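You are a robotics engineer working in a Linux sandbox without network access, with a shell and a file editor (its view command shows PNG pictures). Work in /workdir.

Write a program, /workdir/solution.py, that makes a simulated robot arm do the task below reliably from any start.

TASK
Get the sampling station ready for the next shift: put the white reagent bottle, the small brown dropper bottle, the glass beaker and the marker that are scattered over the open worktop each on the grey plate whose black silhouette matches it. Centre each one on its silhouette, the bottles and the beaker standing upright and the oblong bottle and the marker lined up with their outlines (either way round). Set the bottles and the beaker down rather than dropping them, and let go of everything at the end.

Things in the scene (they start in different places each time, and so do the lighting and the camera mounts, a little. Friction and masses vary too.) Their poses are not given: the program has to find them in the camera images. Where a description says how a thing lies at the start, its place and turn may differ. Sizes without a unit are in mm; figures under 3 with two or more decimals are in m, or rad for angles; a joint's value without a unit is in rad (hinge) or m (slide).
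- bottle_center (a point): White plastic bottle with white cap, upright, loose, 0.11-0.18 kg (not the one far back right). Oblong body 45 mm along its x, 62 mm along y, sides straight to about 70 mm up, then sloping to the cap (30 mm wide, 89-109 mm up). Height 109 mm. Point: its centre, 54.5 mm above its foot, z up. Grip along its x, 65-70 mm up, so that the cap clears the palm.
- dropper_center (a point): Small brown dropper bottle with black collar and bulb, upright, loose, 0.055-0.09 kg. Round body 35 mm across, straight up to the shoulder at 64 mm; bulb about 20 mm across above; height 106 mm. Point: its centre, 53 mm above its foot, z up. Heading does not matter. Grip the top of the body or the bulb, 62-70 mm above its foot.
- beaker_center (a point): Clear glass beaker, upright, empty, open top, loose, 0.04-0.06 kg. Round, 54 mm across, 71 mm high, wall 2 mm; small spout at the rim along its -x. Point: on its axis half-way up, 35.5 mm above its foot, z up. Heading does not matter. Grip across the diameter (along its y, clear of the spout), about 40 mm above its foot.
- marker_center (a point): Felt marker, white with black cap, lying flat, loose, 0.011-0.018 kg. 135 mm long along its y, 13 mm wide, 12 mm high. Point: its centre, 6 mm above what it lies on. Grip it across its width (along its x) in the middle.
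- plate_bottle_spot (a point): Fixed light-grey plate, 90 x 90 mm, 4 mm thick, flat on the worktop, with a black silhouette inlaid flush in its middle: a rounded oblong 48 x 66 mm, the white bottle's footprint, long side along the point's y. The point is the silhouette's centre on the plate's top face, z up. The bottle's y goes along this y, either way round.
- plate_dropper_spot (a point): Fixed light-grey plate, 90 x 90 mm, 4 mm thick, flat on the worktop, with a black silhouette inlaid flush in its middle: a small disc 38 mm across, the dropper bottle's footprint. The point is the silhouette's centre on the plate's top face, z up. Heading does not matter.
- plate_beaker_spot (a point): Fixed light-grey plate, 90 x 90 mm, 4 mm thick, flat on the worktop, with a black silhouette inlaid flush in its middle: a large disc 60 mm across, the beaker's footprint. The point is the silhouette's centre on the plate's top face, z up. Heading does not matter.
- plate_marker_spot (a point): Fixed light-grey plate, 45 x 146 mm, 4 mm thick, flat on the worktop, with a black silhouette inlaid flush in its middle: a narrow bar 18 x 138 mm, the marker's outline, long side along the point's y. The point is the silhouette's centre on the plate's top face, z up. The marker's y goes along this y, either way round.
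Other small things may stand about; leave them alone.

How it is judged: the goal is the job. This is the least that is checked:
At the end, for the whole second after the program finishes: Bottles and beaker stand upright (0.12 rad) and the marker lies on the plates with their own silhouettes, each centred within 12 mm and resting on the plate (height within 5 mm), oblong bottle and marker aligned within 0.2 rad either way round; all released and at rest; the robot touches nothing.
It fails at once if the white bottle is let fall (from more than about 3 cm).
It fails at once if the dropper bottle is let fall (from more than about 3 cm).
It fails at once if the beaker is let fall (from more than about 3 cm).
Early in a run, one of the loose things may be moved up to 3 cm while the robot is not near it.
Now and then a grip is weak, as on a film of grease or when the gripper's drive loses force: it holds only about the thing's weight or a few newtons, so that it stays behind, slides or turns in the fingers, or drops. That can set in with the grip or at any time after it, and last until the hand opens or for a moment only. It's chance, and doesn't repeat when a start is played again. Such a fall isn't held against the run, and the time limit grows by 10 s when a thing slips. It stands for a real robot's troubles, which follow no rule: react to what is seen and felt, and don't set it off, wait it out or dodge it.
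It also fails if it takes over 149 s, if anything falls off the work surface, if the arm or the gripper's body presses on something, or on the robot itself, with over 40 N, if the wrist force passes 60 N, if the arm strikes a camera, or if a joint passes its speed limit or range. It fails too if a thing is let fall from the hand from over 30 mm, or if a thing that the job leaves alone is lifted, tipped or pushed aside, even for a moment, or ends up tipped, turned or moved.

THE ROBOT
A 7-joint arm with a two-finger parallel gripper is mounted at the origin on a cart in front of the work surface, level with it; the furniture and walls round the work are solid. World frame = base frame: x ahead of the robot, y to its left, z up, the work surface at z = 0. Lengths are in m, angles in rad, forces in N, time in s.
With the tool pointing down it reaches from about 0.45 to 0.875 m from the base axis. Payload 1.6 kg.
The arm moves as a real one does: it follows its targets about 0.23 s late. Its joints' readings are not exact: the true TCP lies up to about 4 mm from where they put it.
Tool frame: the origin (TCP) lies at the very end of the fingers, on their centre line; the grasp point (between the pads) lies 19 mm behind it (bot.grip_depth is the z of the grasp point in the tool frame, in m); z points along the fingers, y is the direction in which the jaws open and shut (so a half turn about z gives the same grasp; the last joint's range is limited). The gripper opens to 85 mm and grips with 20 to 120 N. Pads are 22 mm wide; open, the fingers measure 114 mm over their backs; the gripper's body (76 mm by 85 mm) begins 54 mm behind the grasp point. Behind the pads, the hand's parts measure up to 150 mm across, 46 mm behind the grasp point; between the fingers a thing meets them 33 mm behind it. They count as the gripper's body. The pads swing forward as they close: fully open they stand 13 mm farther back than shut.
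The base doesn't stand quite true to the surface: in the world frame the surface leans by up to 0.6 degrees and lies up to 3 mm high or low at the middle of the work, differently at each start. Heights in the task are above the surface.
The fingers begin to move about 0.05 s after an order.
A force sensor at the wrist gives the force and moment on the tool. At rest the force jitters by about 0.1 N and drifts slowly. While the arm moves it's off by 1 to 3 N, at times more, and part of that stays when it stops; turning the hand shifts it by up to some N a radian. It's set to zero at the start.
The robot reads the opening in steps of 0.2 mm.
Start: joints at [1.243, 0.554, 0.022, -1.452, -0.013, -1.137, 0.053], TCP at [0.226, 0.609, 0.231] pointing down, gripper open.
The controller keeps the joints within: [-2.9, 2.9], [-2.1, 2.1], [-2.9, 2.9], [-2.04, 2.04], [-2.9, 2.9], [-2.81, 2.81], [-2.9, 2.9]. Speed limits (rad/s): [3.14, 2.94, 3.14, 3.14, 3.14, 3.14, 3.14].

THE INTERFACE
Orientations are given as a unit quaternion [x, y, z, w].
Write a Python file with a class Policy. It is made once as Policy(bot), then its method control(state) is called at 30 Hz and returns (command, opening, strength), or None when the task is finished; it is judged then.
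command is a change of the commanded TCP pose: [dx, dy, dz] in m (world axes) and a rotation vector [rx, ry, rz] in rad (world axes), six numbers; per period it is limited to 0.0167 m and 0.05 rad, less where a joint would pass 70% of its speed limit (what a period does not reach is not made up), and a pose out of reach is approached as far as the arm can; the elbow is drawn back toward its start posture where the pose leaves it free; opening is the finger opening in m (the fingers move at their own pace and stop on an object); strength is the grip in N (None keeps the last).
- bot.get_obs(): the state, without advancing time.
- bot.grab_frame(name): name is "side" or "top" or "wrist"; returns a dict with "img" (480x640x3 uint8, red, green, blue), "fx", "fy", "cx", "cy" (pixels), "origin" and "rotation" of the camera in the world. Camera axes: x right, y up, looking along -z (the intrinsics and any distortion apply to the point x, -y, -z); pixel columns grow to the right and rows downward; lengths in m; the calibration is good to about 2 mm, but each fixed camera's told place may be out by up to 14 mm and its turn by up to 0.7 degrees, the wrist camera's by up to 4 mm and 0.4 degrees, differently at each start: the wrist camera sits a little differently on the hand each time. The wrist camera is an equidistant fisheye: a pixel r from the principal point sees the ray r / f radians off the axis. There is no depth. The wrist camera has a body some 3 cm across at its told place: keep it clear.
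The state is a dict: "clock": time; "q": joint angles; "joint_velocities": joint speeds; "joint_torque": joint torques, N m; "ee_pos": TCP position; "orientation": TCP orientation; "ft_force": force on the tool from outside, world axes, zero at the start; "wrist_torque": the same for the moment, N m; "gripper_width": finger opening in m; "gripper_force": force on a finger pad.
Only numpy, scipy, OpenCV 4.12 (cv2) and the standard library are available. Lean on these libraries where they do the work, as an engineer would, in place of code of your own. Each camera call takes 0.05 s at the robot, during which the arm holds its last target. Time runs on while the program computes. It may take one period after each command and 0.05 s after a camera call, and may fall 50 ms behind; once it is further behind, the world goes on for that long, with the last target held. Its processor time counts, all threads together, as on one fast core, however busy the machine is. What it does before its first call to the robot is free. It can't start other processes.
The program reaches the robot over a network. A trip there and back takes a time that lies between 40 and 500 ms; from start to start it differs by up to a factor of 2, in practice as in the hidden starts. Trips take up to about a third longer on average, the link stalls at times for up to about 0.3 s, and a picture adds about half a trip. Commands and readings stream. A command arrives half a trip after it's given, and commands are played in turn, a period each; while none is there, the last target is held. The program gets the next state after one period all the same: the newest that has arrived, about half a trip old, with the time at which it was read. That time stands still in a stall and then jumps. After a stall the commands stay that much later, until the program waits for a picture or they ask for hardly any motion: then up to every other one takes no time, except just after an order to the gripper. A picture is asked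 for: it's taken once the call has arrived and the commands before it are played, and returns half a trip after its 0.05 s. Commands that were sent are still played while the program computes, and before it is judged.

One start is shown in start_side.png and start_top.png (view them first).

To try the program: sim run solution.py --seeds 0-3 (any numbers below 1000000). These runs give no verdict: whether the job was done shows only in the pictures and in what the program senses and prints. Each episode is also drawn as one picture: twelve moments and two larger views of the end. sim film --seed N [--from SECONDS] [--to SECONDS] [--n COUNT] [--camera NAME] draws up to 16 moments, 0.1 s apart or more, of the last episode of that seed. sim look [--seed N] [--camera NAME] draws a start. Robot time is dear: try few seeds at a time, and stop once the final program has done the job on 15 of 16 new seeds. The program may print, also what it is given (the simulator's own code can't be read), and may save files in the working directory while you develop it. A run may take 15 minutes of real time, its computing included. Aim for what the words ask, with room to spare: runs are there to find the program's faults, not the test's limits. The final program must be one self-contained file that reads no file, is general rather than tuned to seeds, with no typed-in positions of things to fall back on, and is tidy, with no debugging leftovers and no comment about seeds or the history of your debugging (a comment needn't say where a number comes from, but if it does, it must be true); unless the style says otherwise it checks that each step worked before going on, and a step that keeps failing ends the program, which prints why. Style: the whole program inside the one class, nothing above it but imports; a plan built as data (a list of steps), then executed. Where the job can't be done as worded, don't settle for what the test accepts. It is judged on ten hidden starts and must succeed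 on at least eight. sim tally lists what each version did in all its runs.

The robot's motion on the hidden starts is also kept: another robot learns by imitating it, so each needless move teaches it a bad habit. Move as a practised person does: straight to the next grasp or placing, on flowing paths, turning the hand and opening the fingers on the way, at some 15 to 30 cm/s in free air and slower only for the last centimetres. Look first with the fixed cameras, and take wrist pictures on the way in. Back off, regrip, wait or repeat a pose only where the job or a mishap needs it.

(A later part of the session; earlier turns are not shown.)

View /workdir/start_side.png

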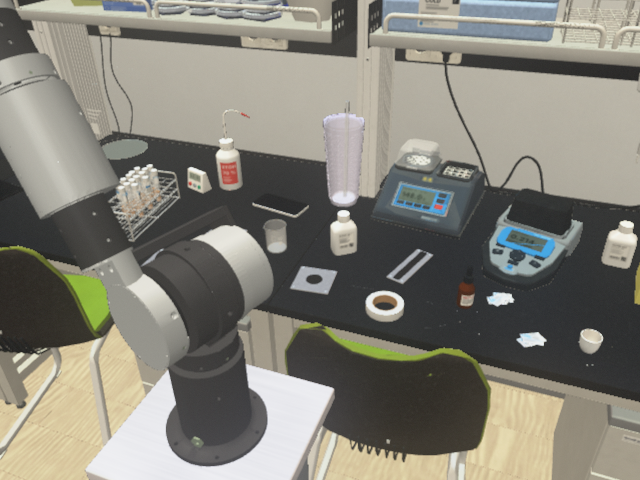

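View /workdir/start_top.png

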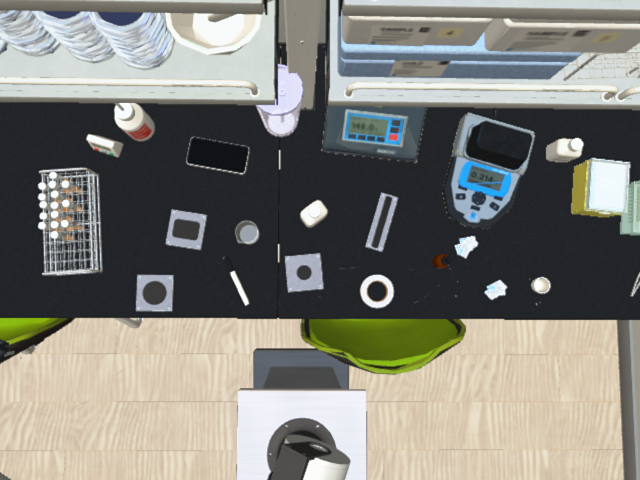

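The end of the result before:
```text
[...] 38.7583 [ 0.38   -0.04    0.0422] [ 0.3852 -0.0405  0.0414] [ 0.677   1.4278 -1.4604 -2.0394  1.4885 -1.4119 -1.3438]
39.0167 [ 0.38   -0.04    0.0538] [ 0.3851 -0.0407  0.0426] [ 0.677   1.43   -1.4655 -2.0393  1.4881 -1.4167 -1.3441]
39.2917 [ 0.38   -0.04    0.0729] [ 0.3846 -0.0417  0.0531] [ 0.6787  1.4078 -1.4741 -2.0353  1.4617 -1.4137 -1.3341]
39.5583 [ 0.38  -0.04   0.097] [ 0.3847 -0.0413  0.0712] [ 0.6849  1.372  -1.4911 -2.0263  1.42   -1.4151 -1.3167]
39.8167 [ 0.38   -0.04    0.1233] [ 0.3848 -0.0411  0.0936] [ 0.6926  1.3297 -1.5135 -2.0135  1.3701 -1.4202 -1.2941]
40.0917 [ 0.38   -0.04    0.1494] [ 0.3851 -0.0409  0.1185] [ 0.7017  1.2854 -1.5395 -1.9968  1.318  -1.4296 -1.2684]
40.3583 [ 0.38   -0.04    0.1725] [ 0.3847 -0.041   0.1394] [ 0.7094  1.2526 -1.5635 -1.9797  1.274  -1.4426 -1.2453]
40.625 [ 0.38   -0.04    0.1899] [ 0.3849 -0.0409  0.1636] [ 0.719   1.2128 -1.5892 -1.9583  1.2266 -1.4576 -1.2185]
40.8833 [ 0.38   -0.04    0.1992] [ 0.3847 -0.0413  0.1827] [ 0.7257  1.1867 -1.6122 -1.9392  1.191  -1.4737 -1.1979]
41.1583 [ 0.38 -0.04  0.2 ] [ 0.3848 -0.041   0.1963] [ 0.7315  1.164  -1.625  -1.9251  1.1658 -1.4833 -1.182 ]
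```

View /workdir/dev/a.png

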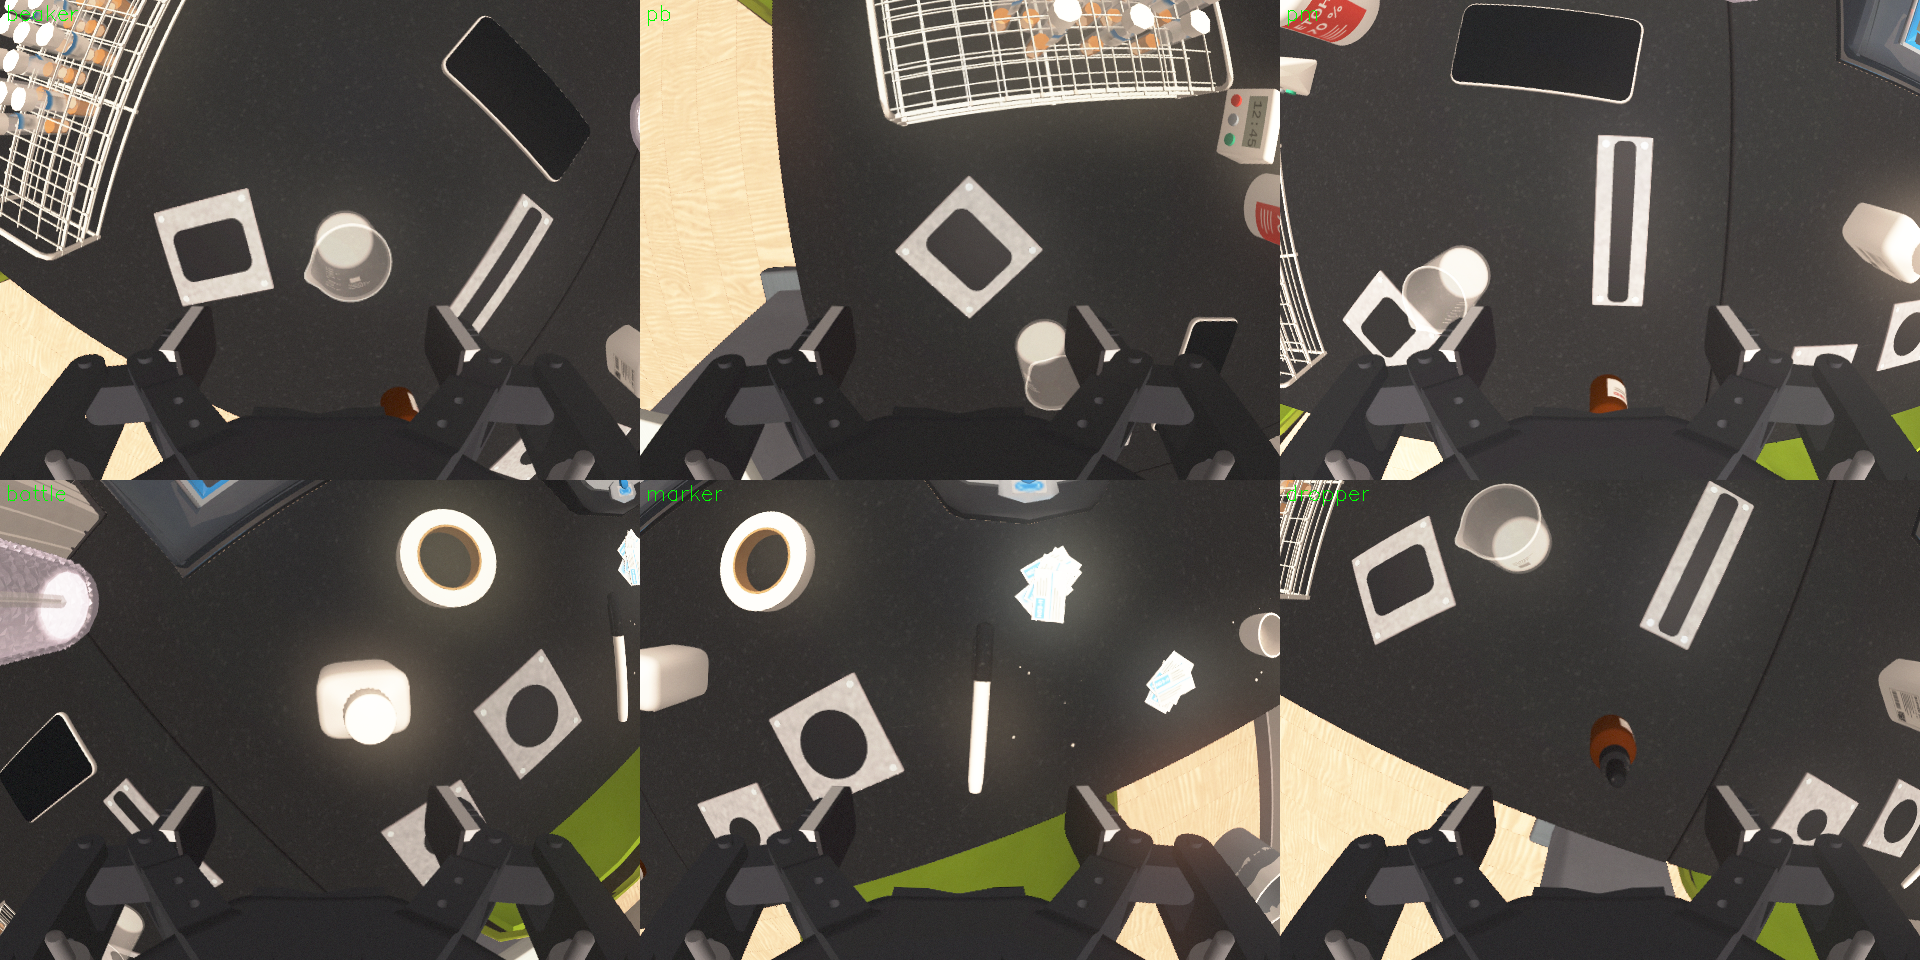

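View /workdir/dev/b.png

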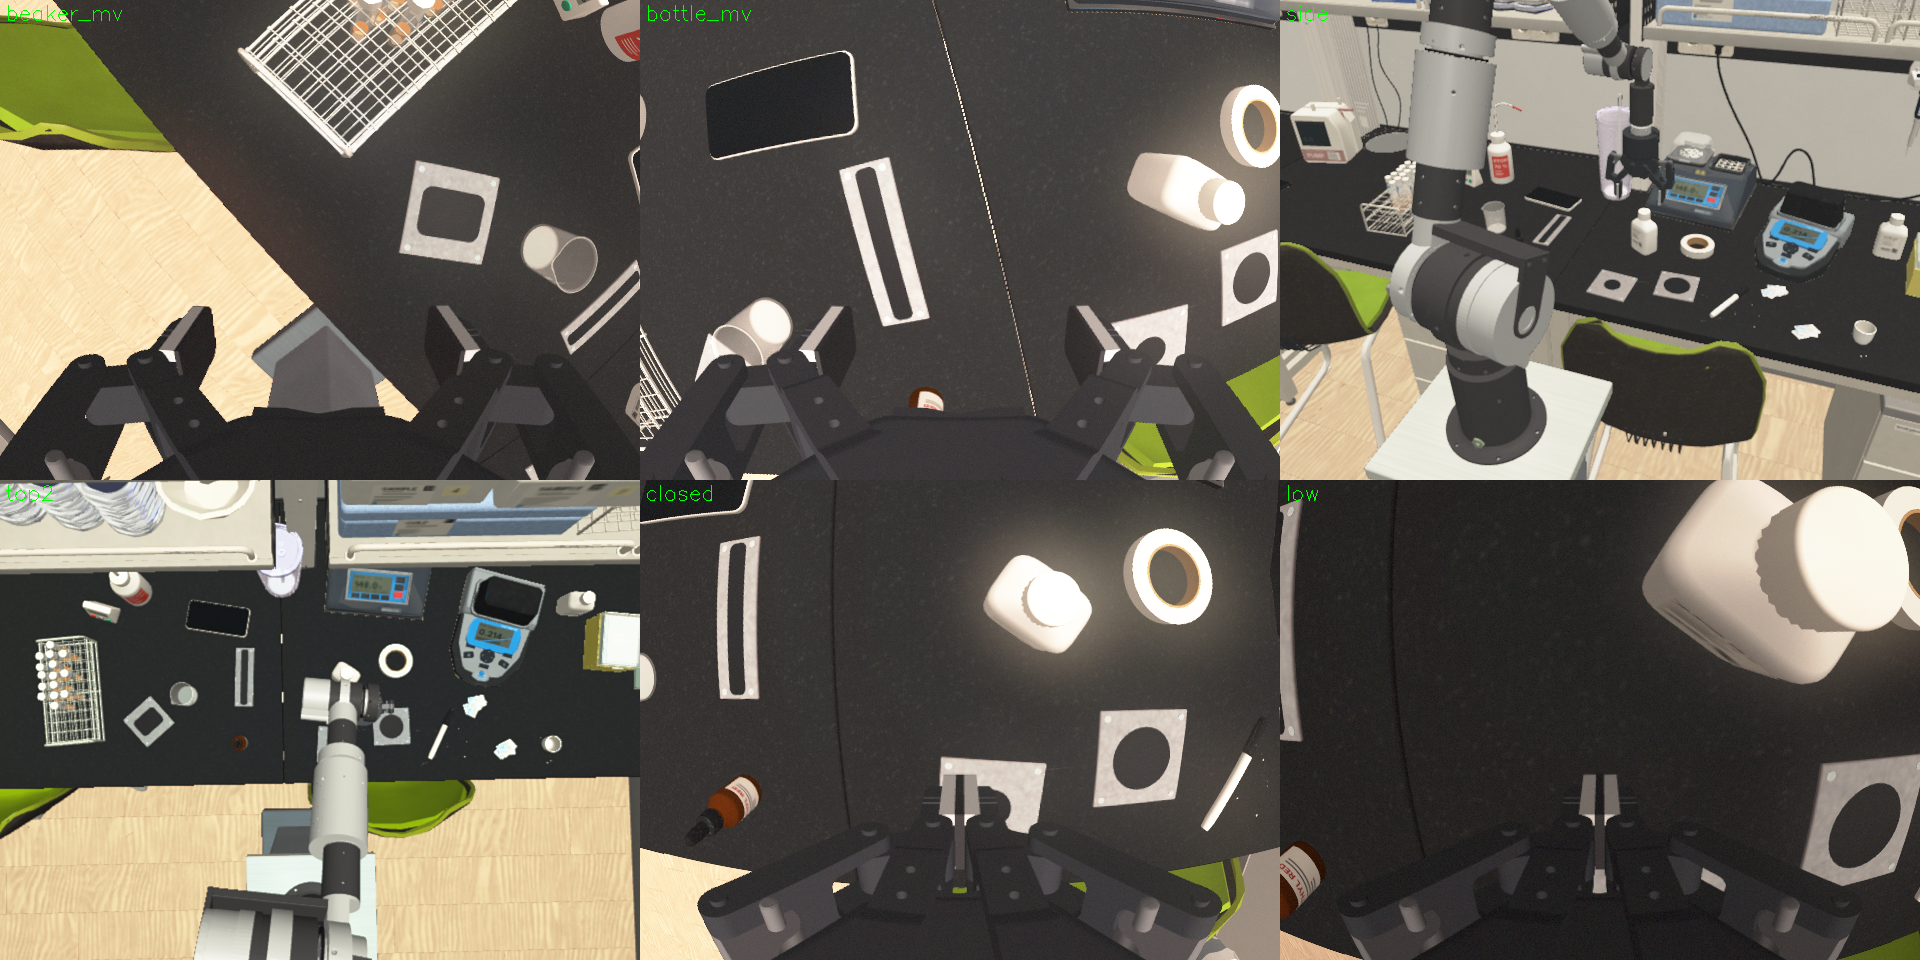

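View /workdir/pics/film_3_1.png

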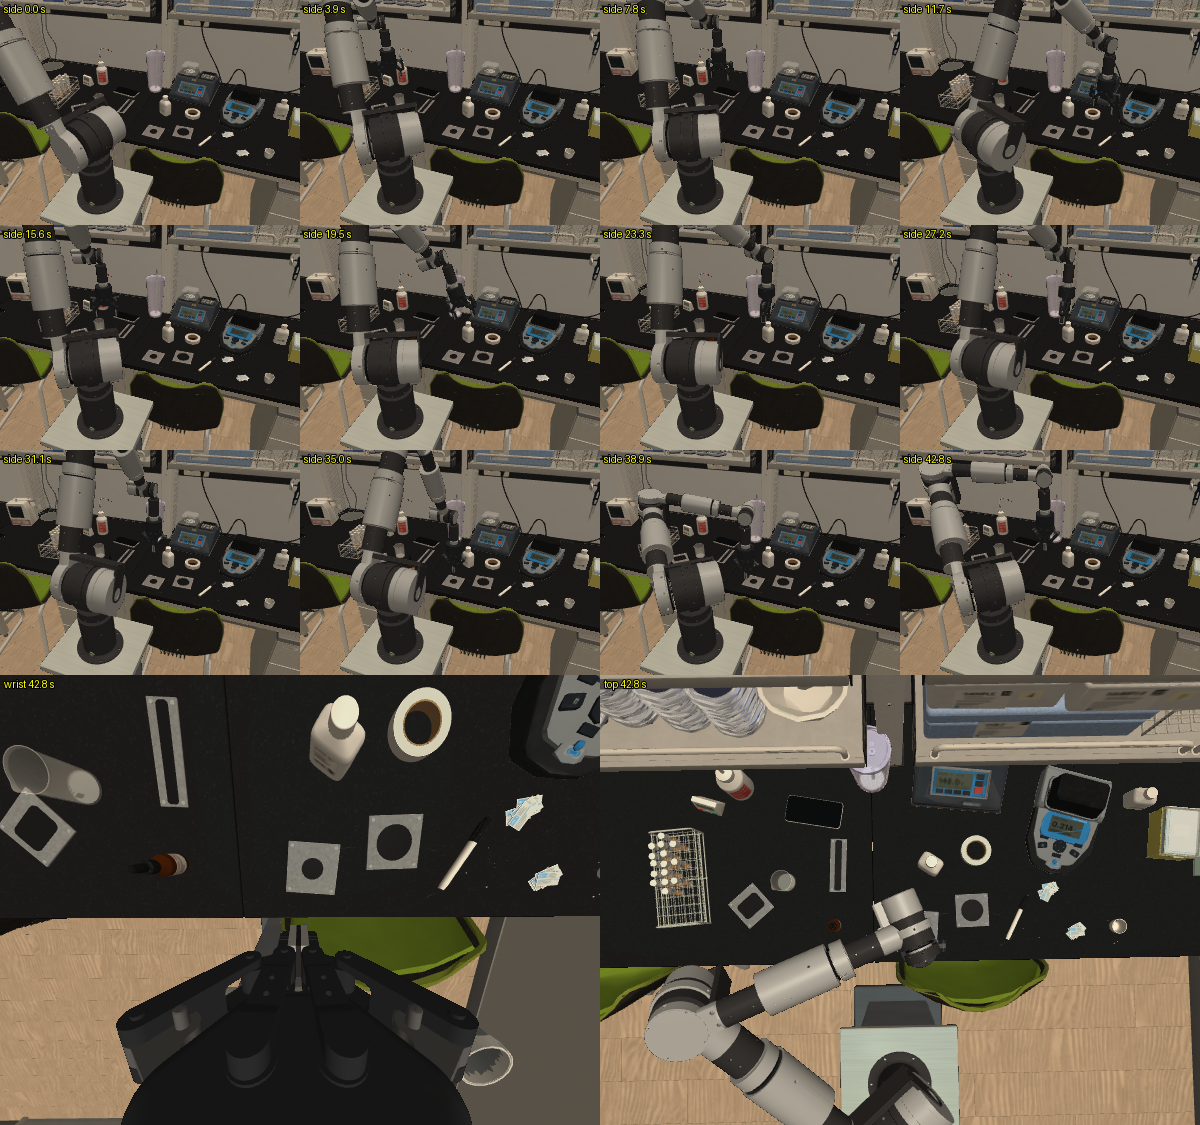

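```bash
cd /workdir; cat > dev/fk.py <<'E'
import pickle,numpy as np
from scipy.spatial.transform import Rotation as R
from scipy.optimize import least_squares
np.set_printoptions(precision=4,suppress=True,linewidth=200)
L,F=pickle.load(open('data/explore.pkl','rb'))
Q=np.array([l['q'] for l in L])[::5];P=np.array([l['ee_pos'] for l in L])[::5];O=R.from_quat([l['orientation'] for l in L][::5])
import itertools
best=[]
for s in itertools.product([1,-1],repeat=7):
    r=R.identity(len(Q));Rs=[]
    for i,a in enumerate('zyzyzyz'):
        r=r*R.from_euler(a,s[i]*Q[:,i]);Rs.append(r)
    d=r.inv()*O;best.append(((d*d.mean().inv()).magnitude().mean(),s,d.mean().as_rotvec(),Rs))
best.sort(key=lambda b:b[0]);print(best[0][:3],best[1][:3]);Rs=best[0][3]
A=np.concatenate([np.tile(np.eye(3),(len(Q),1,1))[:,:,2:]]+[Rs[i].as_matrix()[:,:,c] for i,c in[(0,[0,1]),(1,[0,2]),(2,[0,1]),(3,[0,2]),(4,[0,1]),(5,[0,2])]],2).reshape(-1,13)
x=np.linalg.lstsq(A,P.ravel(),rcond=None)[0];print(x,np.abs(A@x-P.ravel()).max())
T={f['tag']:f for f in F}
def ray(f,u,v):
    d=R.from_quat(f['rotation']).apply([(u-f['cx'])/f['fx'],-(v-f['cy'])/f['fy'],-1]);return f['origin'],d/np.linalg.norm(d)
def tri(a,b):
    (o1,d1),(o2,d2)=ray(T['top'],*a),ray(T['side'],*b);t=np.linalg.lstsq(np.c_[d1,-d2],o2-o1,rcond=None)[0];return o1+t[0]*d1,o2+t[1]*d2
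print(tri((273,88),(328,22)),tri((328,88),(365,37)),tri((281,66),(336,112)))
for l in L[100:330:6]: print(l['clock'],l['ft_force'],l['wrist_torque'])
E
python3 dev/fk.py; for s in $(seq 2 13); do sim look --seed $s --camera wrist; done | tail -1;  python3 -c "
import cv2,numpy as np
ims=[cv2.resize(cv2.imread('pics/look_%d.png'%i)[280:400,130:510],None,fx=1.7,fy=1.7,interpolation=cv2.INTER_CUBIC) for i in range(17,29)]
cv2.imwrite('dev/m1.png',np.vstack([np.hstack(ims[i:i+2]) for i in range(0,12,2)]))
"
```

View /workdir/dev/m1.png

```text
(np.float64(2.0115247775225804e-16), (1, 1, 1, -1, 1, -1, 1), array([-0.    ,  0.    ,  3.1414])) (np.float64(0.12858105403427902), (1, -1, 1, 1, 1, 1, 1), array([-0.0392, -0.0271,  3.1411]))
[ 0.281  -0.      0.0827  0.      0.5116 -0.     -0.0644  0.      0.4173  0.     -0.0459  0.      0.3085] 6.661338147750939e-16
(array([0.7098, 0.0663, 0.4866]), array([0.7217, 0.0328, 0.488 ])) (array([ 0.7168, -0.0232,  0.4572]), array([ 0.7258, -0.0527,  0.4609])) (array([0.8306, 0.0652, 0.2314]), array([0.8358, 0.0507, 0.2325]))
3.8083 [-0.005  -0.0591 -0.1626] [-0.0233  0.0065  0.0152]
4.0167 [-0.2431  0.207  -0.4946] [-0.0105 -0.0105  0.0023]
4.3333 [-0.3504 -0.132   0.6713] [0.0191 0.016  0.0045]
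4.5333 [ 0.7644 -0.1281  0.2288] [-0.0237 -0.0099 -0.0075]
4.725 [ 0.4013 -0.0214  0.4815] [ 0.0076  0.0147 -0.0002]
4.9333 [-0.2529  0.2867 -0.0688] [ 0.0133  0.0168 -0.0001]
5.125 [0.5182 0.1793 0.4149] [ 0.0098  0.001  -0.0027]
5.4417 [0.3006 0.2411 0.2369] [ 0.0025 -0.005   0.0007]
5.65 [ 0.1414  0.5534 -0.5191] [0.0194 0.0099 0.0125]
5.85 [-0.0189  0.4183 -0.0873] [0.0154 0.002  0.0001]
6.0417 [ 0.1189 -0.0517  0.4659] [ 0.0248  0.007  -0.0006]
6.25 [-0.0319  1.2238  0.6223] [0.0067 0.0083 0.0049]
6.575 [-0.6476  0.0393  0.576 ] [-0.0392 -0.0057 -0.0056]
6.775 [-0.9652  1.0642 -0.4731] [0.0363 0.0245 0.0071]
6.975 [-0.9754  0.7428  0.3028] [0.0018 0.0028 0.0051]
7.1667 [-0.6739  1.018  -0.3918] [-0.0104  0.0086  0.0016]
7.375 [-0.6637 -0.4112  0.2256] [-0.0196 -0.0061  0.0012]
7.575 [-0.4237 -0.2761  0.1705] [-0.0227 -0.006   0.0049]
7.8833 [-0.1666  0.1251  0.0786] [-0.0008  0.004   0.0045]
8.0917 [-0.3497  0.5016  0.2694] [ 0.0097 -0.0007  0.0086]
8.2833 [-0.9719  1.0546  0.4502] [0.043  0.0089 0.0016]
8.4917 [ 0.0388  0.7915 -0.7186] [ 0.0236  0.0032 -0.0019]
8.8167 [-0.1621 -1.5479 -0.0507] [-0.0823  0.0061 -0.0029]
9.0083 [-0.731   0.8804 -0.9472] [0.0549 0.011  0.0005]
9.2167 [-0.1691  0.2369  0.5922] [-0.0134  0.0097 -0.0041]
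9.4167 [-0.6595  0.3706 -0.4041] [-0.0105  0.001  -0.0026]
9.6167 [-0.6873  0.2744  0.2253] [-0.0145  0.0104 -0.003 ]
9.95 [-0.84    0.3873 -0.0786] [ 0.0107  0.0016 -0.0128]
10.15 [-0.1679  0.5456  0.5077] [ 0.0211 -0.0151 -0.0044]
10.3417 [0.4063 0.1527 0.2091] [ 0.0319 -0.013   0.0063]
10.55 [-0.3152 -0.2086 -0.4594] [ 0.0172  0.0028 -0.0062]
10.7417 [-0.3723  0.7342 -0.2884] [ 0.014  -0.0054  0.0009]
11.0833 [-2.0702 -0.8741  0.9882] [-0.0552  0.0385 -0.0044]
11.2833 [-0.0163  1.3125  0.2549] [ 0.0319 -0.0217 -0.0018]
11.475 [ 0.0417 -0.1687 -0.8365] [ 0.007   0.0059 -0.0022]
11.6833 [-1.2517 -0.6641 -0.3023] [-0.014   0.0229 -0.0096]
11.875 [-0.9993 -0.0823  0.3573] [-0.0263  0.0227 -0.0083]
12.075 [-0.1886  0.1813 -0.1371] [-0.0023  0.007   0.0029]
12.3917 [-0.2554  0.1076  0.1372] [ 0.0031  0.0053 -0.002 ]
picture: /workdir/pics/look_28.png
```

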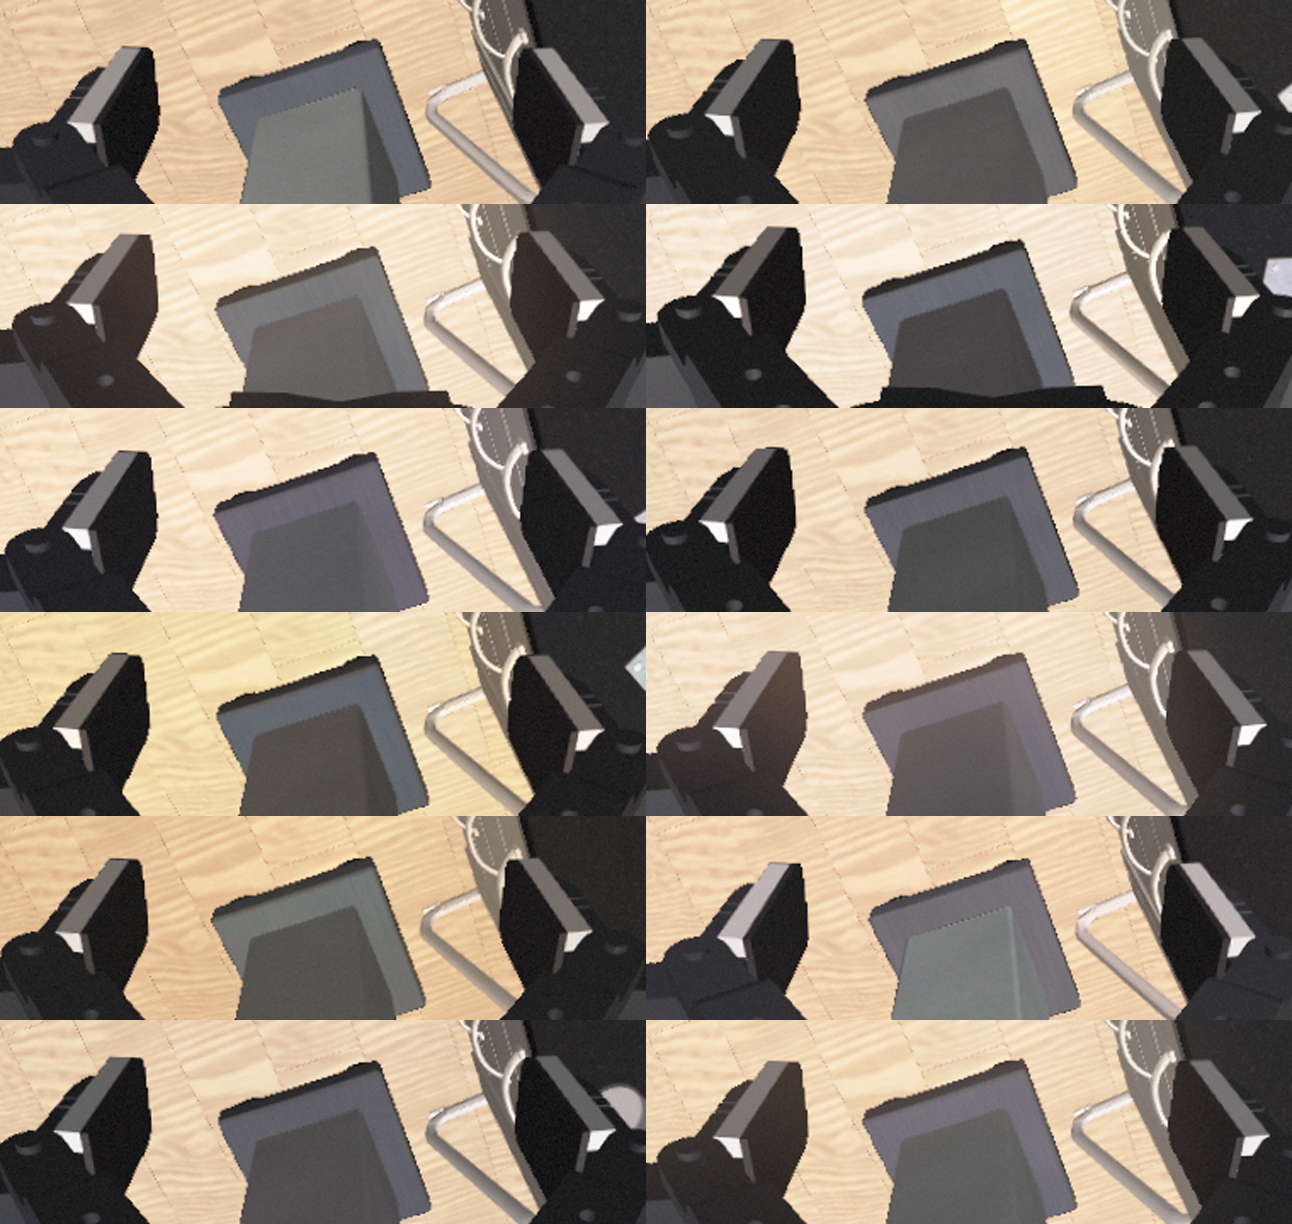

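```bash
cd /workdir; cat > dev/z.py <<'E'
import pickle,cv2,numpy as np
L,F=pickle.load(open('data/explore.pkl','rb'));T={f['tag']:f for f in F}
cs=[('marker',340,228,100),('beaker',348,255,60),('dropper',333,268,50),('bottle',363,220,60),('bottle_mv',545,190,70),('closed',85,330,55),('pm',165,290,70),('pm',343,220,100),('top',438,255,30),('top',183,214,22),('top',338,190,22),('top',240,263,18)]
ims=[cv2.resize(T[t]['img'][y-r:y+r,x-r:x+r,::-1],(400,400),interpolation=cv2.INTER_CUBIC) for t,x,y,r in cs]
im=np.vstack([np.hstack(ims[i:i+4]) for i in (0,4,8)])
cv2.imwrite('dev/a.png',im)
print(T['marker']['img'][170,325:365],T['top']['img'][238,440:455])
E
python3 dev/z.py | tr '\n' ' '
```

View /workdir/dev/a.png

```text
[[61 56 55]  [63 60 58]  [61 58 52]  [61 59 54]  [65 60 55]  [63 62 58]  [61 58 52]  [54 53 49]  [54 51 47]  [56 53 53]  [50 49 46]  [51 48 44]  [53 50 46]  [56 53 48]  [56 55 53]  [54 51 46]  [55 51 50]  [60 56 52]  [60 57 56]  [61 59 59]  [58 54 53]  [58 53 53]  [57 56 52]  [61 59 54]  [61 56 57]  [60 58 52]  [53 52 47]  [55 52 51]  [65 62 60]  [65 65 60]  [63 61 58]  [62 62 59]  [65 62 60]  [69 64 61]  [68 66 62]  [67 64 60]  [69 64 63]  [68 65 62]  [67 66 61]  [66 65 62]] [[40 43 44]  [41 43 43]  [40 42 43]  [35 38 37]  [30 33 32]  [30 32 32]  [30 33 32]  [34 36 37]  [34 37 38]  [36 37 38]  [36 38 39]  [40 43 43]  [40 43 43]  [40 42 42]  [38 41 41]]
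```

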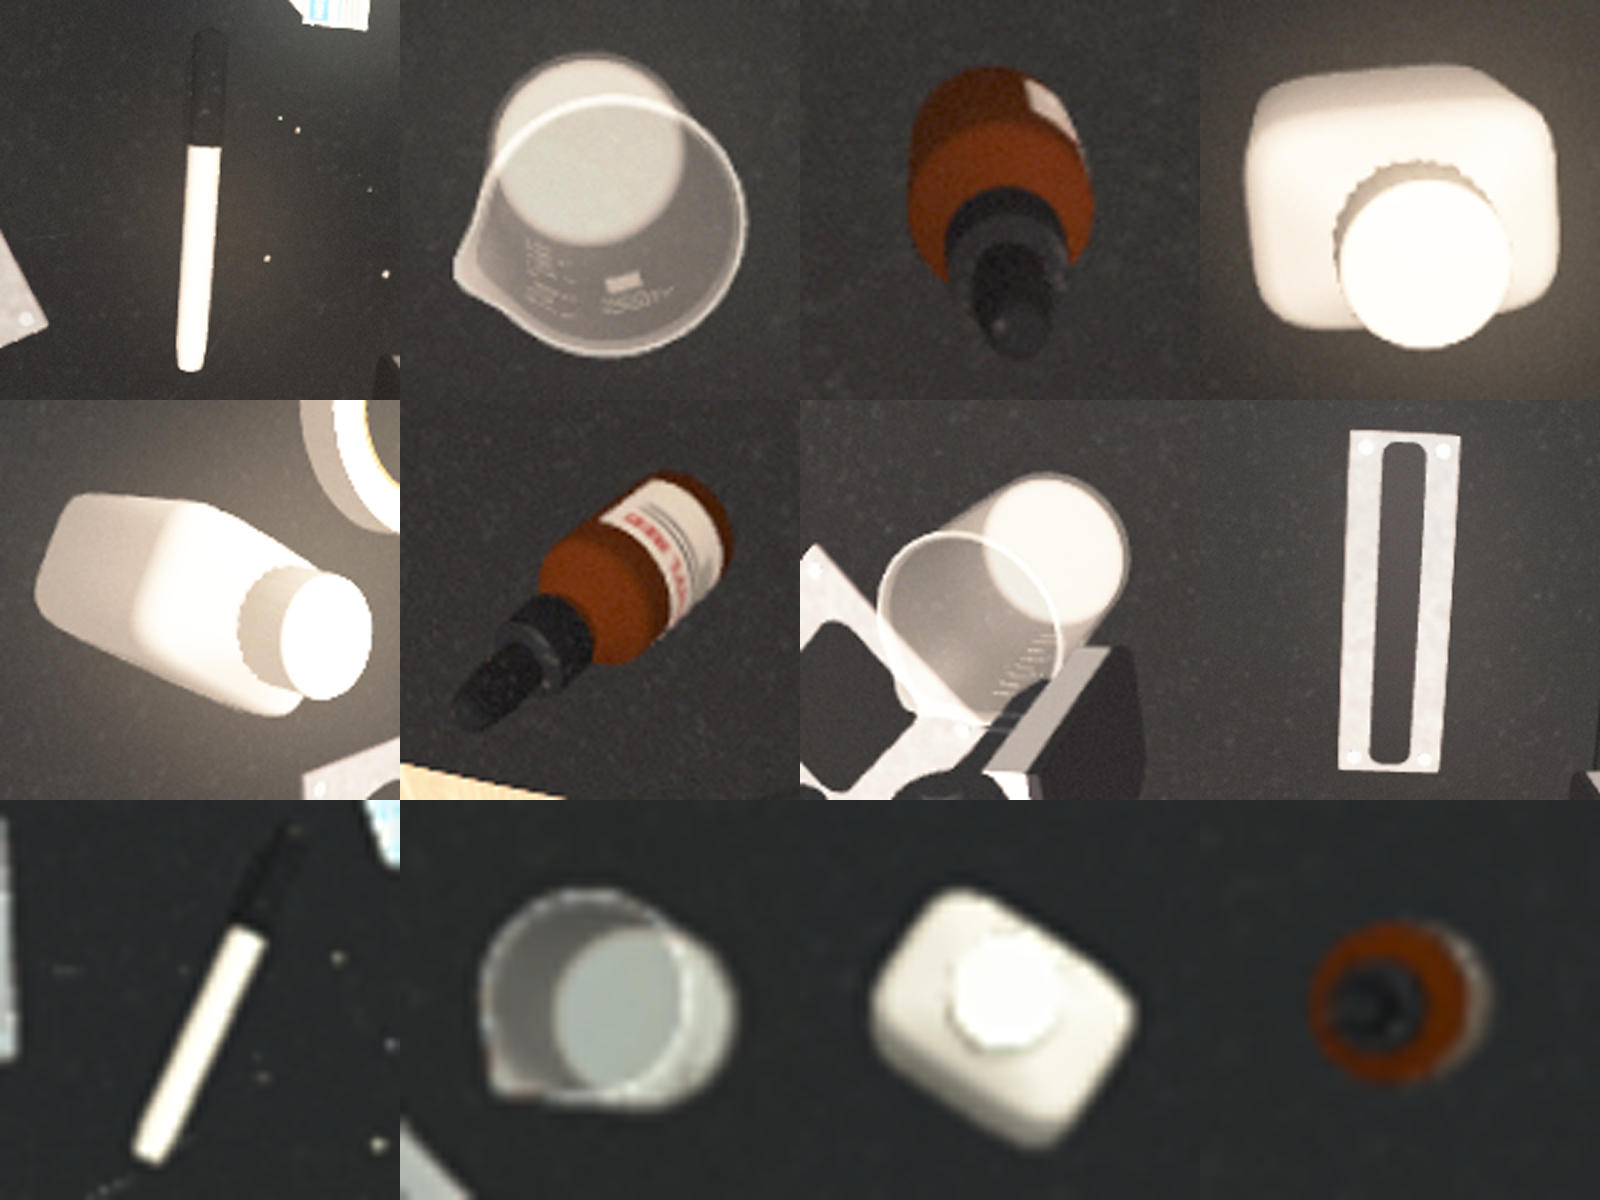

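```bash
cd /workdir; cat > dev/cal.py <<'E'
import pickle,cv2,numpy as np
from scipy.spatial.transform import Rotation as R
from scipy.optimize import least_squares
np.set_printoptions(precision=4,suppress=True,linewidth=200)
L,F=pickle.load(open('data/explore.pkl','rb'))
W=[f for f in F if f['tag'] not in('top','top2','side')]
f0=W[0];Rt=R.from_quat(f0['st']['orientation']);mp=Rt.inv().apply(f0['origin']-f0['st']['ee_pos']);mr=Rt.inv()*R.from_quat(f0['rotation'])
for f in W:
    f['Rt']=R.from_quat(f['rotation'])*mr.inv();f['pt']=f['origin']-f['Rt'].apply(mp);f['g']=cv2.GaussianBlur(f['img'].mean(2).astype(np.float32),(0,0),.7)
def proj(f,P,c):
    Pt=f['Rt'].inv().apply(P-f['pt'])-mp-c[:3]
    v=(R.from_rotvec(c[3:6])*mr).inv().apply(Pt)*[1,-1,-1]
    r=np.hypot(v[:,0],v[:,1]);s=np.arctan2(r,v[:,2])/r
    return v[:,:2]*s[:,None]*f['fx']*(1+c[6])+[f['cx']+c[7],f['cy']+c[8]]
def rr(a,b,c,n=60):
    pts=[];t=np.linspace(0,np.pi/2,8)
    for k,(sx,sy) in enumerate([(1,1),(-1,1),(-1,-1),(1,-1)]): pts+=list(np.c_[sx*(a-c)+c*np.cos(t+k*np.pi/2),sy*(b-c)+c*np.sin(t+k*np.pi/2)])
    pts=np.array(pts+pts[:1]);s=np.r_[0,np.cumsum(np.linalg.norm(np.diff(pts,axis=0),axis=1)+1e-9)];u=(np.arange(n)+.5)/n*s[-1]
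    g=lambda u:np.c_[np.interp(u,s,pts[:,0]),np.interp(u,s,pts[:,1]),0*u]/1000
    return g(u),g(u+.05)
PL=[((45,45,.1),(24,33,10),.477,.411,2.2),((22.5,73,.1),(9,69,6),.583,.173,1.53),((45,45,.1),(19,19,19),.41,-.05,-.05),((45,45,.1),(30,30,30),.453,-.188,0.03)]
M=[]
for o,h,*_ in PL:
    a,b=rr(*o),rr(*h,40);M.append((np.r_[a[0],b[0]],np.r_[a[1],b[1]],np.r_[np.ones(60),-np.ones(40)]))
x=np.r_[np.zeros(9),np.array([[p[2],p[3],.004,p[4]] for p in PL]).ravel(),0]
def world(x,k,P): p=x[9+4*k:13+4*k];return R.from_euler('z',p[3]).apply(P)+p[:3]
def meas(f,x,k,rad):
    P,P2,sg=M[k];a=proj(f,world(x,k,P),x);t=proj(f,world(x,k,P2),x)-a;t/=np.linalg.norm(t,axis=1)[:,None]+1e-12;n=np.c_[-t[:,1],t[:,0]]*sg[:,None]
    o=np.arange(-rad-1,rad+2);m=(a[:,None]+n[:,None]*o[None,:,None]).astype(np.float32)
    pr=cv2.remap(f['g'],m,None,cv2.INTER_LINEAR);d=pr[:,:-2]-pr[:,2:];j=d[:,1:-1].argmax(1)+1;i=np.arange(len(j))
    l,c,r=d[i,j-1],d[i,j],d[i,j+1];s=j-rad+np.clip(.5*(l-r)/(l-2*c+r-1e-6),-1,1)
    ok=(c>30)&(a[:,0]>15)&(a[:,0]<625)&(a[:,1]>15)&(a[:,1]<285)
    return ok,a+n*s[:,None],n
for rad,free in[(18,0),(10,0),(5,1),(3,1),(3,2),(3,3)]:
    ob=[(f,k)+meas(f,x,k,rad) for f in W for k in range(4)];ob=[o for o in ob if o[2].sum()>30]
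    sig=np.r_[[1e-6 if free==0 else .02]*6,[.02,10,10] if free==2 else [1e-6]*3]
    def res(x): return np.concatenate([(((proj(f,world(x,k,M[k][0]),x)-q)*n).sum(1)+x[-1])[ok] for f,k,ok,q,n in ob])
    s=least_squares(lambda x:np.r_[res(x),x[:9]/sig*.3],x*np.r_[sig>1e-5,np.ones(17)],loss='soft_l1',f_scale=.5,x_scale='jac',max_nfev=25);x=s.x
    print(rad,free,len(ob),np.median(abs(res(x))),x[:9],x[-1]);print(x[9:-1].reshape(4,4))
for f,k,ok,q,n in ob:
    def res(y):
        z=x.copy();z[9+4*k:13+4*k]+=y;return (((proj(f,world(z,k,M[k][0]),z)-q)*n).sum(1)+x[-1])[ok]
    s=least_squares(res,np.zeros(4),loss='soft_l1',f_scale=.5);print(f['tag'],k,ok.sum(),s.x*1000,np.median(abs(s.fun)).round(2))
np.save('data/cal.npy',x)
E
python3 dev/cal.py
```

```text
18 0 34 1.0991054681075183 [ 0.  0. -0. -0.  0. -0. -0. -0.  0.] -0.13258309828093248
[[ 0.4778  0.3933  0.0058  2.2735]
 [ 0.5847  0.1592  0.0057  1.5325]
 [ 0.4184 -0.0631  0.0064 -0.0697]
 [ 0.4583 -0.2014  0.0056  0.0394]]
10 0 33 0.577901681240443 [ 0.0018  0.0012 -0.     -0.      0.     -0.     -0.     -0.      0.    ] -0.19011041315040908
[[ 0.4814  0.3929  0.0051  2.2915]
 [ 0.5869  0.1579  0.0042  1.5329]
 [ 0.4167 -0.0649  0.0054 -0.0672]
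 [ 0.4602 -0.203   0.0057  0.0352]]
5 1 32 0.35325279123390363 [-0.0006  0.0006 -0.001  -0.0051  0.0111  0.001   0.     -0.      0.    ] -0.14013941723726353
[[ 0.4829  0.3931  0.0043  2.2918]
 [ 0.5882  0.1569  0.0041  1.5336]
 [ 0.4156 -0.0653  0.0049 -0.0716]
 [ 0.46   -0.2041  0.0057  0.0334]]
3 1 32 0.333805578644763 [-0.0006  0.0006 -0.0009 -0.005   0.0111  0.0011  0.     -0.      0.    ] -0.13566388315225483
[[ 0.4829  0.3931  0.0041  2.2909]
 [ 0.5882  0.1569  0.0041  1.5336]
 [ 0.4156 -0.0653  0.005  -0.0716]
 [ 0.46   -0.2041  0.0057  0.0333]]
3 2 32 0.3219919959711731 [-0.0004  0.001  -0.0029 -0.0031  0.0061  0.0012  0.0057 -0.2958  2.2378] -0.1370164741159281
[[ 0.4828  0.3932  0.0037  2.2909]
 [ 0.5883  0.1569  0.0038  1.5336]
 [ 0.4156 -0.0653  0.005  -0.0712]
 [ 0.46   -0.2041  0.0054  0.034 ]]
3 3 32 0.3390500784583753 [-0.0007  0.0006 -0.0009 -0.0051  0.0114  0.0011  0.     -0.      0.    ] -0.13778683154284613
[[ 0.4829  0.3931  0.0042  2.2909]
 [ 0.5883  0.1569  0.0041  1.5336]
 [ 0.4156 -0.0653  0.005  -0.0716]
 [ 0.46   -0.2041  0.0057  0.0332]]
beaker_mv 0 60 [ 0.7676 -0.8085 -1.4839  0.9435] 0.05
beaker 0 40 [-0.2945  0.2387 -1.4651 -1.0569] 0.06
beaker 1 59 [0.0537 0.3541 0.6398 5.0381] 0.2
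pb_mv 0 60 [-0.3871  0.1313 -1.843   0.1682] 0.09
pb 0 44 [ 0.2196 -0.4832 -2.2546  2.616 ] 0.08
pm_mv 0 60 [-0.5405  0.2622 -1.667   0.9835] 0.08
pm 1 81 [ 0.1732 -0.0368 -3.2788  1.8585] 0.15
bottle_mv 1 70 [ 0.0647  0.7291 -2.9895 -1.1988] 0.22
bottle_mv 3 33 [  5.6749   8.8157  11.7439 -13.2849] 0.23
bottle 3 92 [ 0.4078 -0.1197  0.7732 -1.1782] 0.26
marker_mv 3 58 [-0.2394  0.2762 -1.9725 -1.4481] 0.27
marker 3 64 [ 0.0428  1.3913 -2.3449 -2.8964] 0.27
dropper_mv 1 83 [-0.1909 -0.6873  1.17   -2.7385] 0.32
dropper_mv 2 71 [-0.5066 -0.3089 -1.1781  1.2618] 0.19
dropper_mv 3 100 [-0.5536 -0.5803 -1.4913  1.826 ] 0.17
dropper 0 62 [-0.9507  0.7354 -1.7758 -0.4163] 0.13
dropper 1 92 [ 0.6287 -0.6239 -2.3932  3.0324] 0.08
cal 0 86 [ 1.0403 -5.5237  3.9017 -2.345 ] 0.33
cal 1 100 [ 0.5953  2.3199 -1.1829 -7.0792] 0.3
cal 3 47 [-0.5864  0.0484 -2.5627 -0.9971] 0.19
cal 3 67 [ 0.0748 -0.4814 -0.2747  5.1981] 0.23
cal 1 89 [-2.0239 -0.6326  0.8493 -4.4492] 0.29
cal 2 61 [0.3685 0.0362 1.4499 0.9097] 0.15
cal 3 100 [-0.4345 -0.0207 -1.405  -0.227 ] 0.11
cal 2 100 [-0.0967  0.2685 -0.0654 -1.4872] 0.11
cal 3 100 [-0.2548 -0.3887 -2.6946  2.0113] 0.11
cal 2 77 [ 0.7253 -0.6087  0.9801  3.385 ] 0.18
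cal 3 100 [ 0.4153 -0.5978 -1.1846  2.5353] 0.12
cal 1 100 [-0.0978  2.0713 -2.8463 -3.221 ] 0.32
cal 3 60 [-0.3519 -0.8327 -2.2204  2.2351] 0.17
closed 1 100 [-0.148   1.6978 -2.8025 -2.8413] 0.35
closed 3 55 [-0.0778 -0.4079 -0.3568  4.1044] 0.2
```

```bash
cd /workdir; python3 - <<'E'
s=open('dev/cal.py').read()
s=s.replace(".477,.411,2.2)",".483,.393,.72)").replace(".583,.173,1.53",".588,.157,1.53").replace(".41,-.05,-.05",".4156,-.065,-.07").replace(".453,-.188,0.03",".46,-.204,.03")
s=s.replace("def meas(f,x,k,rad):\n    P,P2,sg=M[k];","""def pts(f,x,k):
    P,P2,sg=M[k];A=world(x,k,P);t=world(x,k,P2)-A;n=np.c_[t[:,1],-t[:,0],0*t[:,0]]
    low=(((f['origin']-A)*n).sum(1)>0)&(sg>0)
    return P-np.outer(low,[0,0,.004]),P2-np.outer(low,[0,0,.004]),sg
def meas(f,x,k,rad):
    P,P2,sg=pts(f,x,k);f[k]=P;""").replace("M[k][0]","f[k]").replace("(18,0),(10,0),","(8,0),").replace("(3,2),(3,3)","(3,3),(3,2)")
s+='''
ff=W[0];g=ff['img'].min(2)
for cx in(168,470):
    w=g[335:380,cx-25:cx+25];m=w>170;ys,xs=np.nonzero(m);print(xs.mean()+cx-25,ys.mean()+335,len(xs))
'''
open('dev/cal.py','w').write(s)
E
python3 dev/cal.py
```

```text
8 0 33 0.6489910151954231 [ 0.0021  0.0013 -0.     -0.      0.     -0.     -0.     -0.      0.    ] -0.4299753400625156
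[[ 0.4818  0.3933  0.0055  0.7209]
 [ 0.5872  0.158   0.0051  1.5322]
 [ 0.4163 -0.0649  0.0049 -0.0699]
 [ 0.46   -0.2032  0.0061  0.0363]]
5 1 32 0.438072206088263 [-0.0003  0.0006 -0.0014 -0.0052  0.011   0.0009  0.     -0.      0.    ] -0.35823817245371115
[[ 0.483   0.3934  0.0054  0.7202]
 [ 0.5885  0.157   0.0053  1.5339]
 [ 0.4154 -0.0652  0.0051 -0.0724]
 [ 0.4599 -0.2043  0.0065  0.0335]]
3 1 32 0.436596124044052 [-0.0003  0.0006 -0.0014 -0.0053  0.0111  0.0009  0.     -0.      0.    ] -0.35168617471112973
[[ 0.4831  0.3934  0.0054  0.7204]
 [ 0.5885  0.157   0.0053  1.5339]
 [ 0.4154 -0.0652  0.0052 -0.0719]
 [ 0.4599 -0.2043  0.0065  0.0335]]
3 3 32 0.4347756914678231 [-0.0003  0.0006 -0.0014 -0.0052  0.011   0.0009  0.     -0.      0.    ] -0.35174481350404835
[[ 0.4831  0.3934  0.0054  0.7204]
 [ 0.5885  0.157   0.0053  1.5339]
 [ 0.4154 -0.0652  0.0052 -0.0721]
 [ 0.4599 -0.2043  0.0065  0.0335]]
3 2 32 0.42950747065536365 [-0.0002  0.0009 -0.0034  0.0038  0.0053  0.0026  0.0058 -2.9978  2.4612] -0.3546028064160433
[[ 0.483   0.3934  0.0049  0.7203]
 [ 0.5885  0.157   0.0049  1.5334]
 [ 0.4155 -0.0652  0.0052 -0.0717]
 [ 0.4599 -0.2043  0.0061  0.0343]]
beaker_mv 0 100 [ 1.3638 -1.7186 -3.5189  1.756 ] 0.23
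beaker 0 81 [-1.1988  0.6351 -3.3454 -0.7991] 0.14
beaker 1 59 [  3.1618  -9.6333 -14.6458   6.493 ] 0.18
pb_mv 0 100 [-0.5083 -0.034  -1.9084 -0.1615] 0.14
pb 0 79 [ 0.1823 -0.7157 -2.4357  2.993 ] 0.19
pm_mv 0 100 [-0.6952  0.346  -1.9378 -0.1955] 0.19
pm 1 81 [ 0.1521 -0.0386 -1.861   2.3099] 0.27
bottle_mv 1 70 [ 0.2538  1.6584 -6.4648 -0.4843] 0.17
bottle_mv 3 35 [ -6.3916 -12.8287 -13.0389  -2.1717] 0.12
bottle 3 93 [-1.7673 -1.6205 -3.072   0.3827] 0.13
marker_mv 3 58 [-0.5395  0.2988 -1.7633 -0.6254] 0.1
marker 3 64 [ 0.1998  3.0106 -4.6123 -2.6835] 0.19
dropper_mv 1 83 [  0.2939  11.3617 -15.1001  -6.97  ] 0.13
dropper_mv 2 71 [-0.4348 -0.3665 -0.9913  1.7917] 0.23
dropper_mv 3 100 [-0.4297 -1.6568 -3.3176  1.8448] 0.22
dropper 0 100 [-0.9807  2.9759 -5.0931 -3.4595] 0.11
dropper 1 92 [ 0.6843 -0.881  -3.4345  2.8015] 0.13
cal 0 97 [-2.2345 18.359  -9.4029 -5.8356] 0.14
cal 1 100 [ 0.6533  4.9517 -3.8256 -9.9916] 0.46
cal 3 47 [-0.5072  0.0929 -2.3037 -0.0478] 0.07
cal 3 67 [-0.9248 -2.3314 -3.844   2.2805] 0.14
cal 1 89 [  4.5038  12.7121 -16.0215  -5.231 ] 0.11
cal 2 62 [-0.098   0.433  -0.0718  0.61  ] 0.13
cal 3 100 [-0.3646  0.0384 -1.0318 -1.8618] 0.16
cal 2 100 [-0.095   0.1742  0.2188 -1.1633] 0.2
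cal 3 100 [-0.4429 -0.3028 -2.4381  0.0915] 0.16
cal 2 75 [ 0.2444 -0.0646 -0.8715  1.5324] 0.2
cal 3 100 [ 0.6005 -0.5511 -0.5073 -0.0009] 0.17
cal 1 100 [ 0.0819  3.8358 -5.0817 -5.722 ] 0.45
cal 3 61 [-0.8624 -1.4654 -4.1474  0.107 ] 0.11
closed 1 100 [-0.065   3.1867 -4.8023 -4.7086] 0.47
closed 3 55 [-1.2448 -3.4057 -5.4902 -0.1728] 0.14
166.96396396396398 353.52252252252254 111
470.1182795698925 354.5376344086022 93
```

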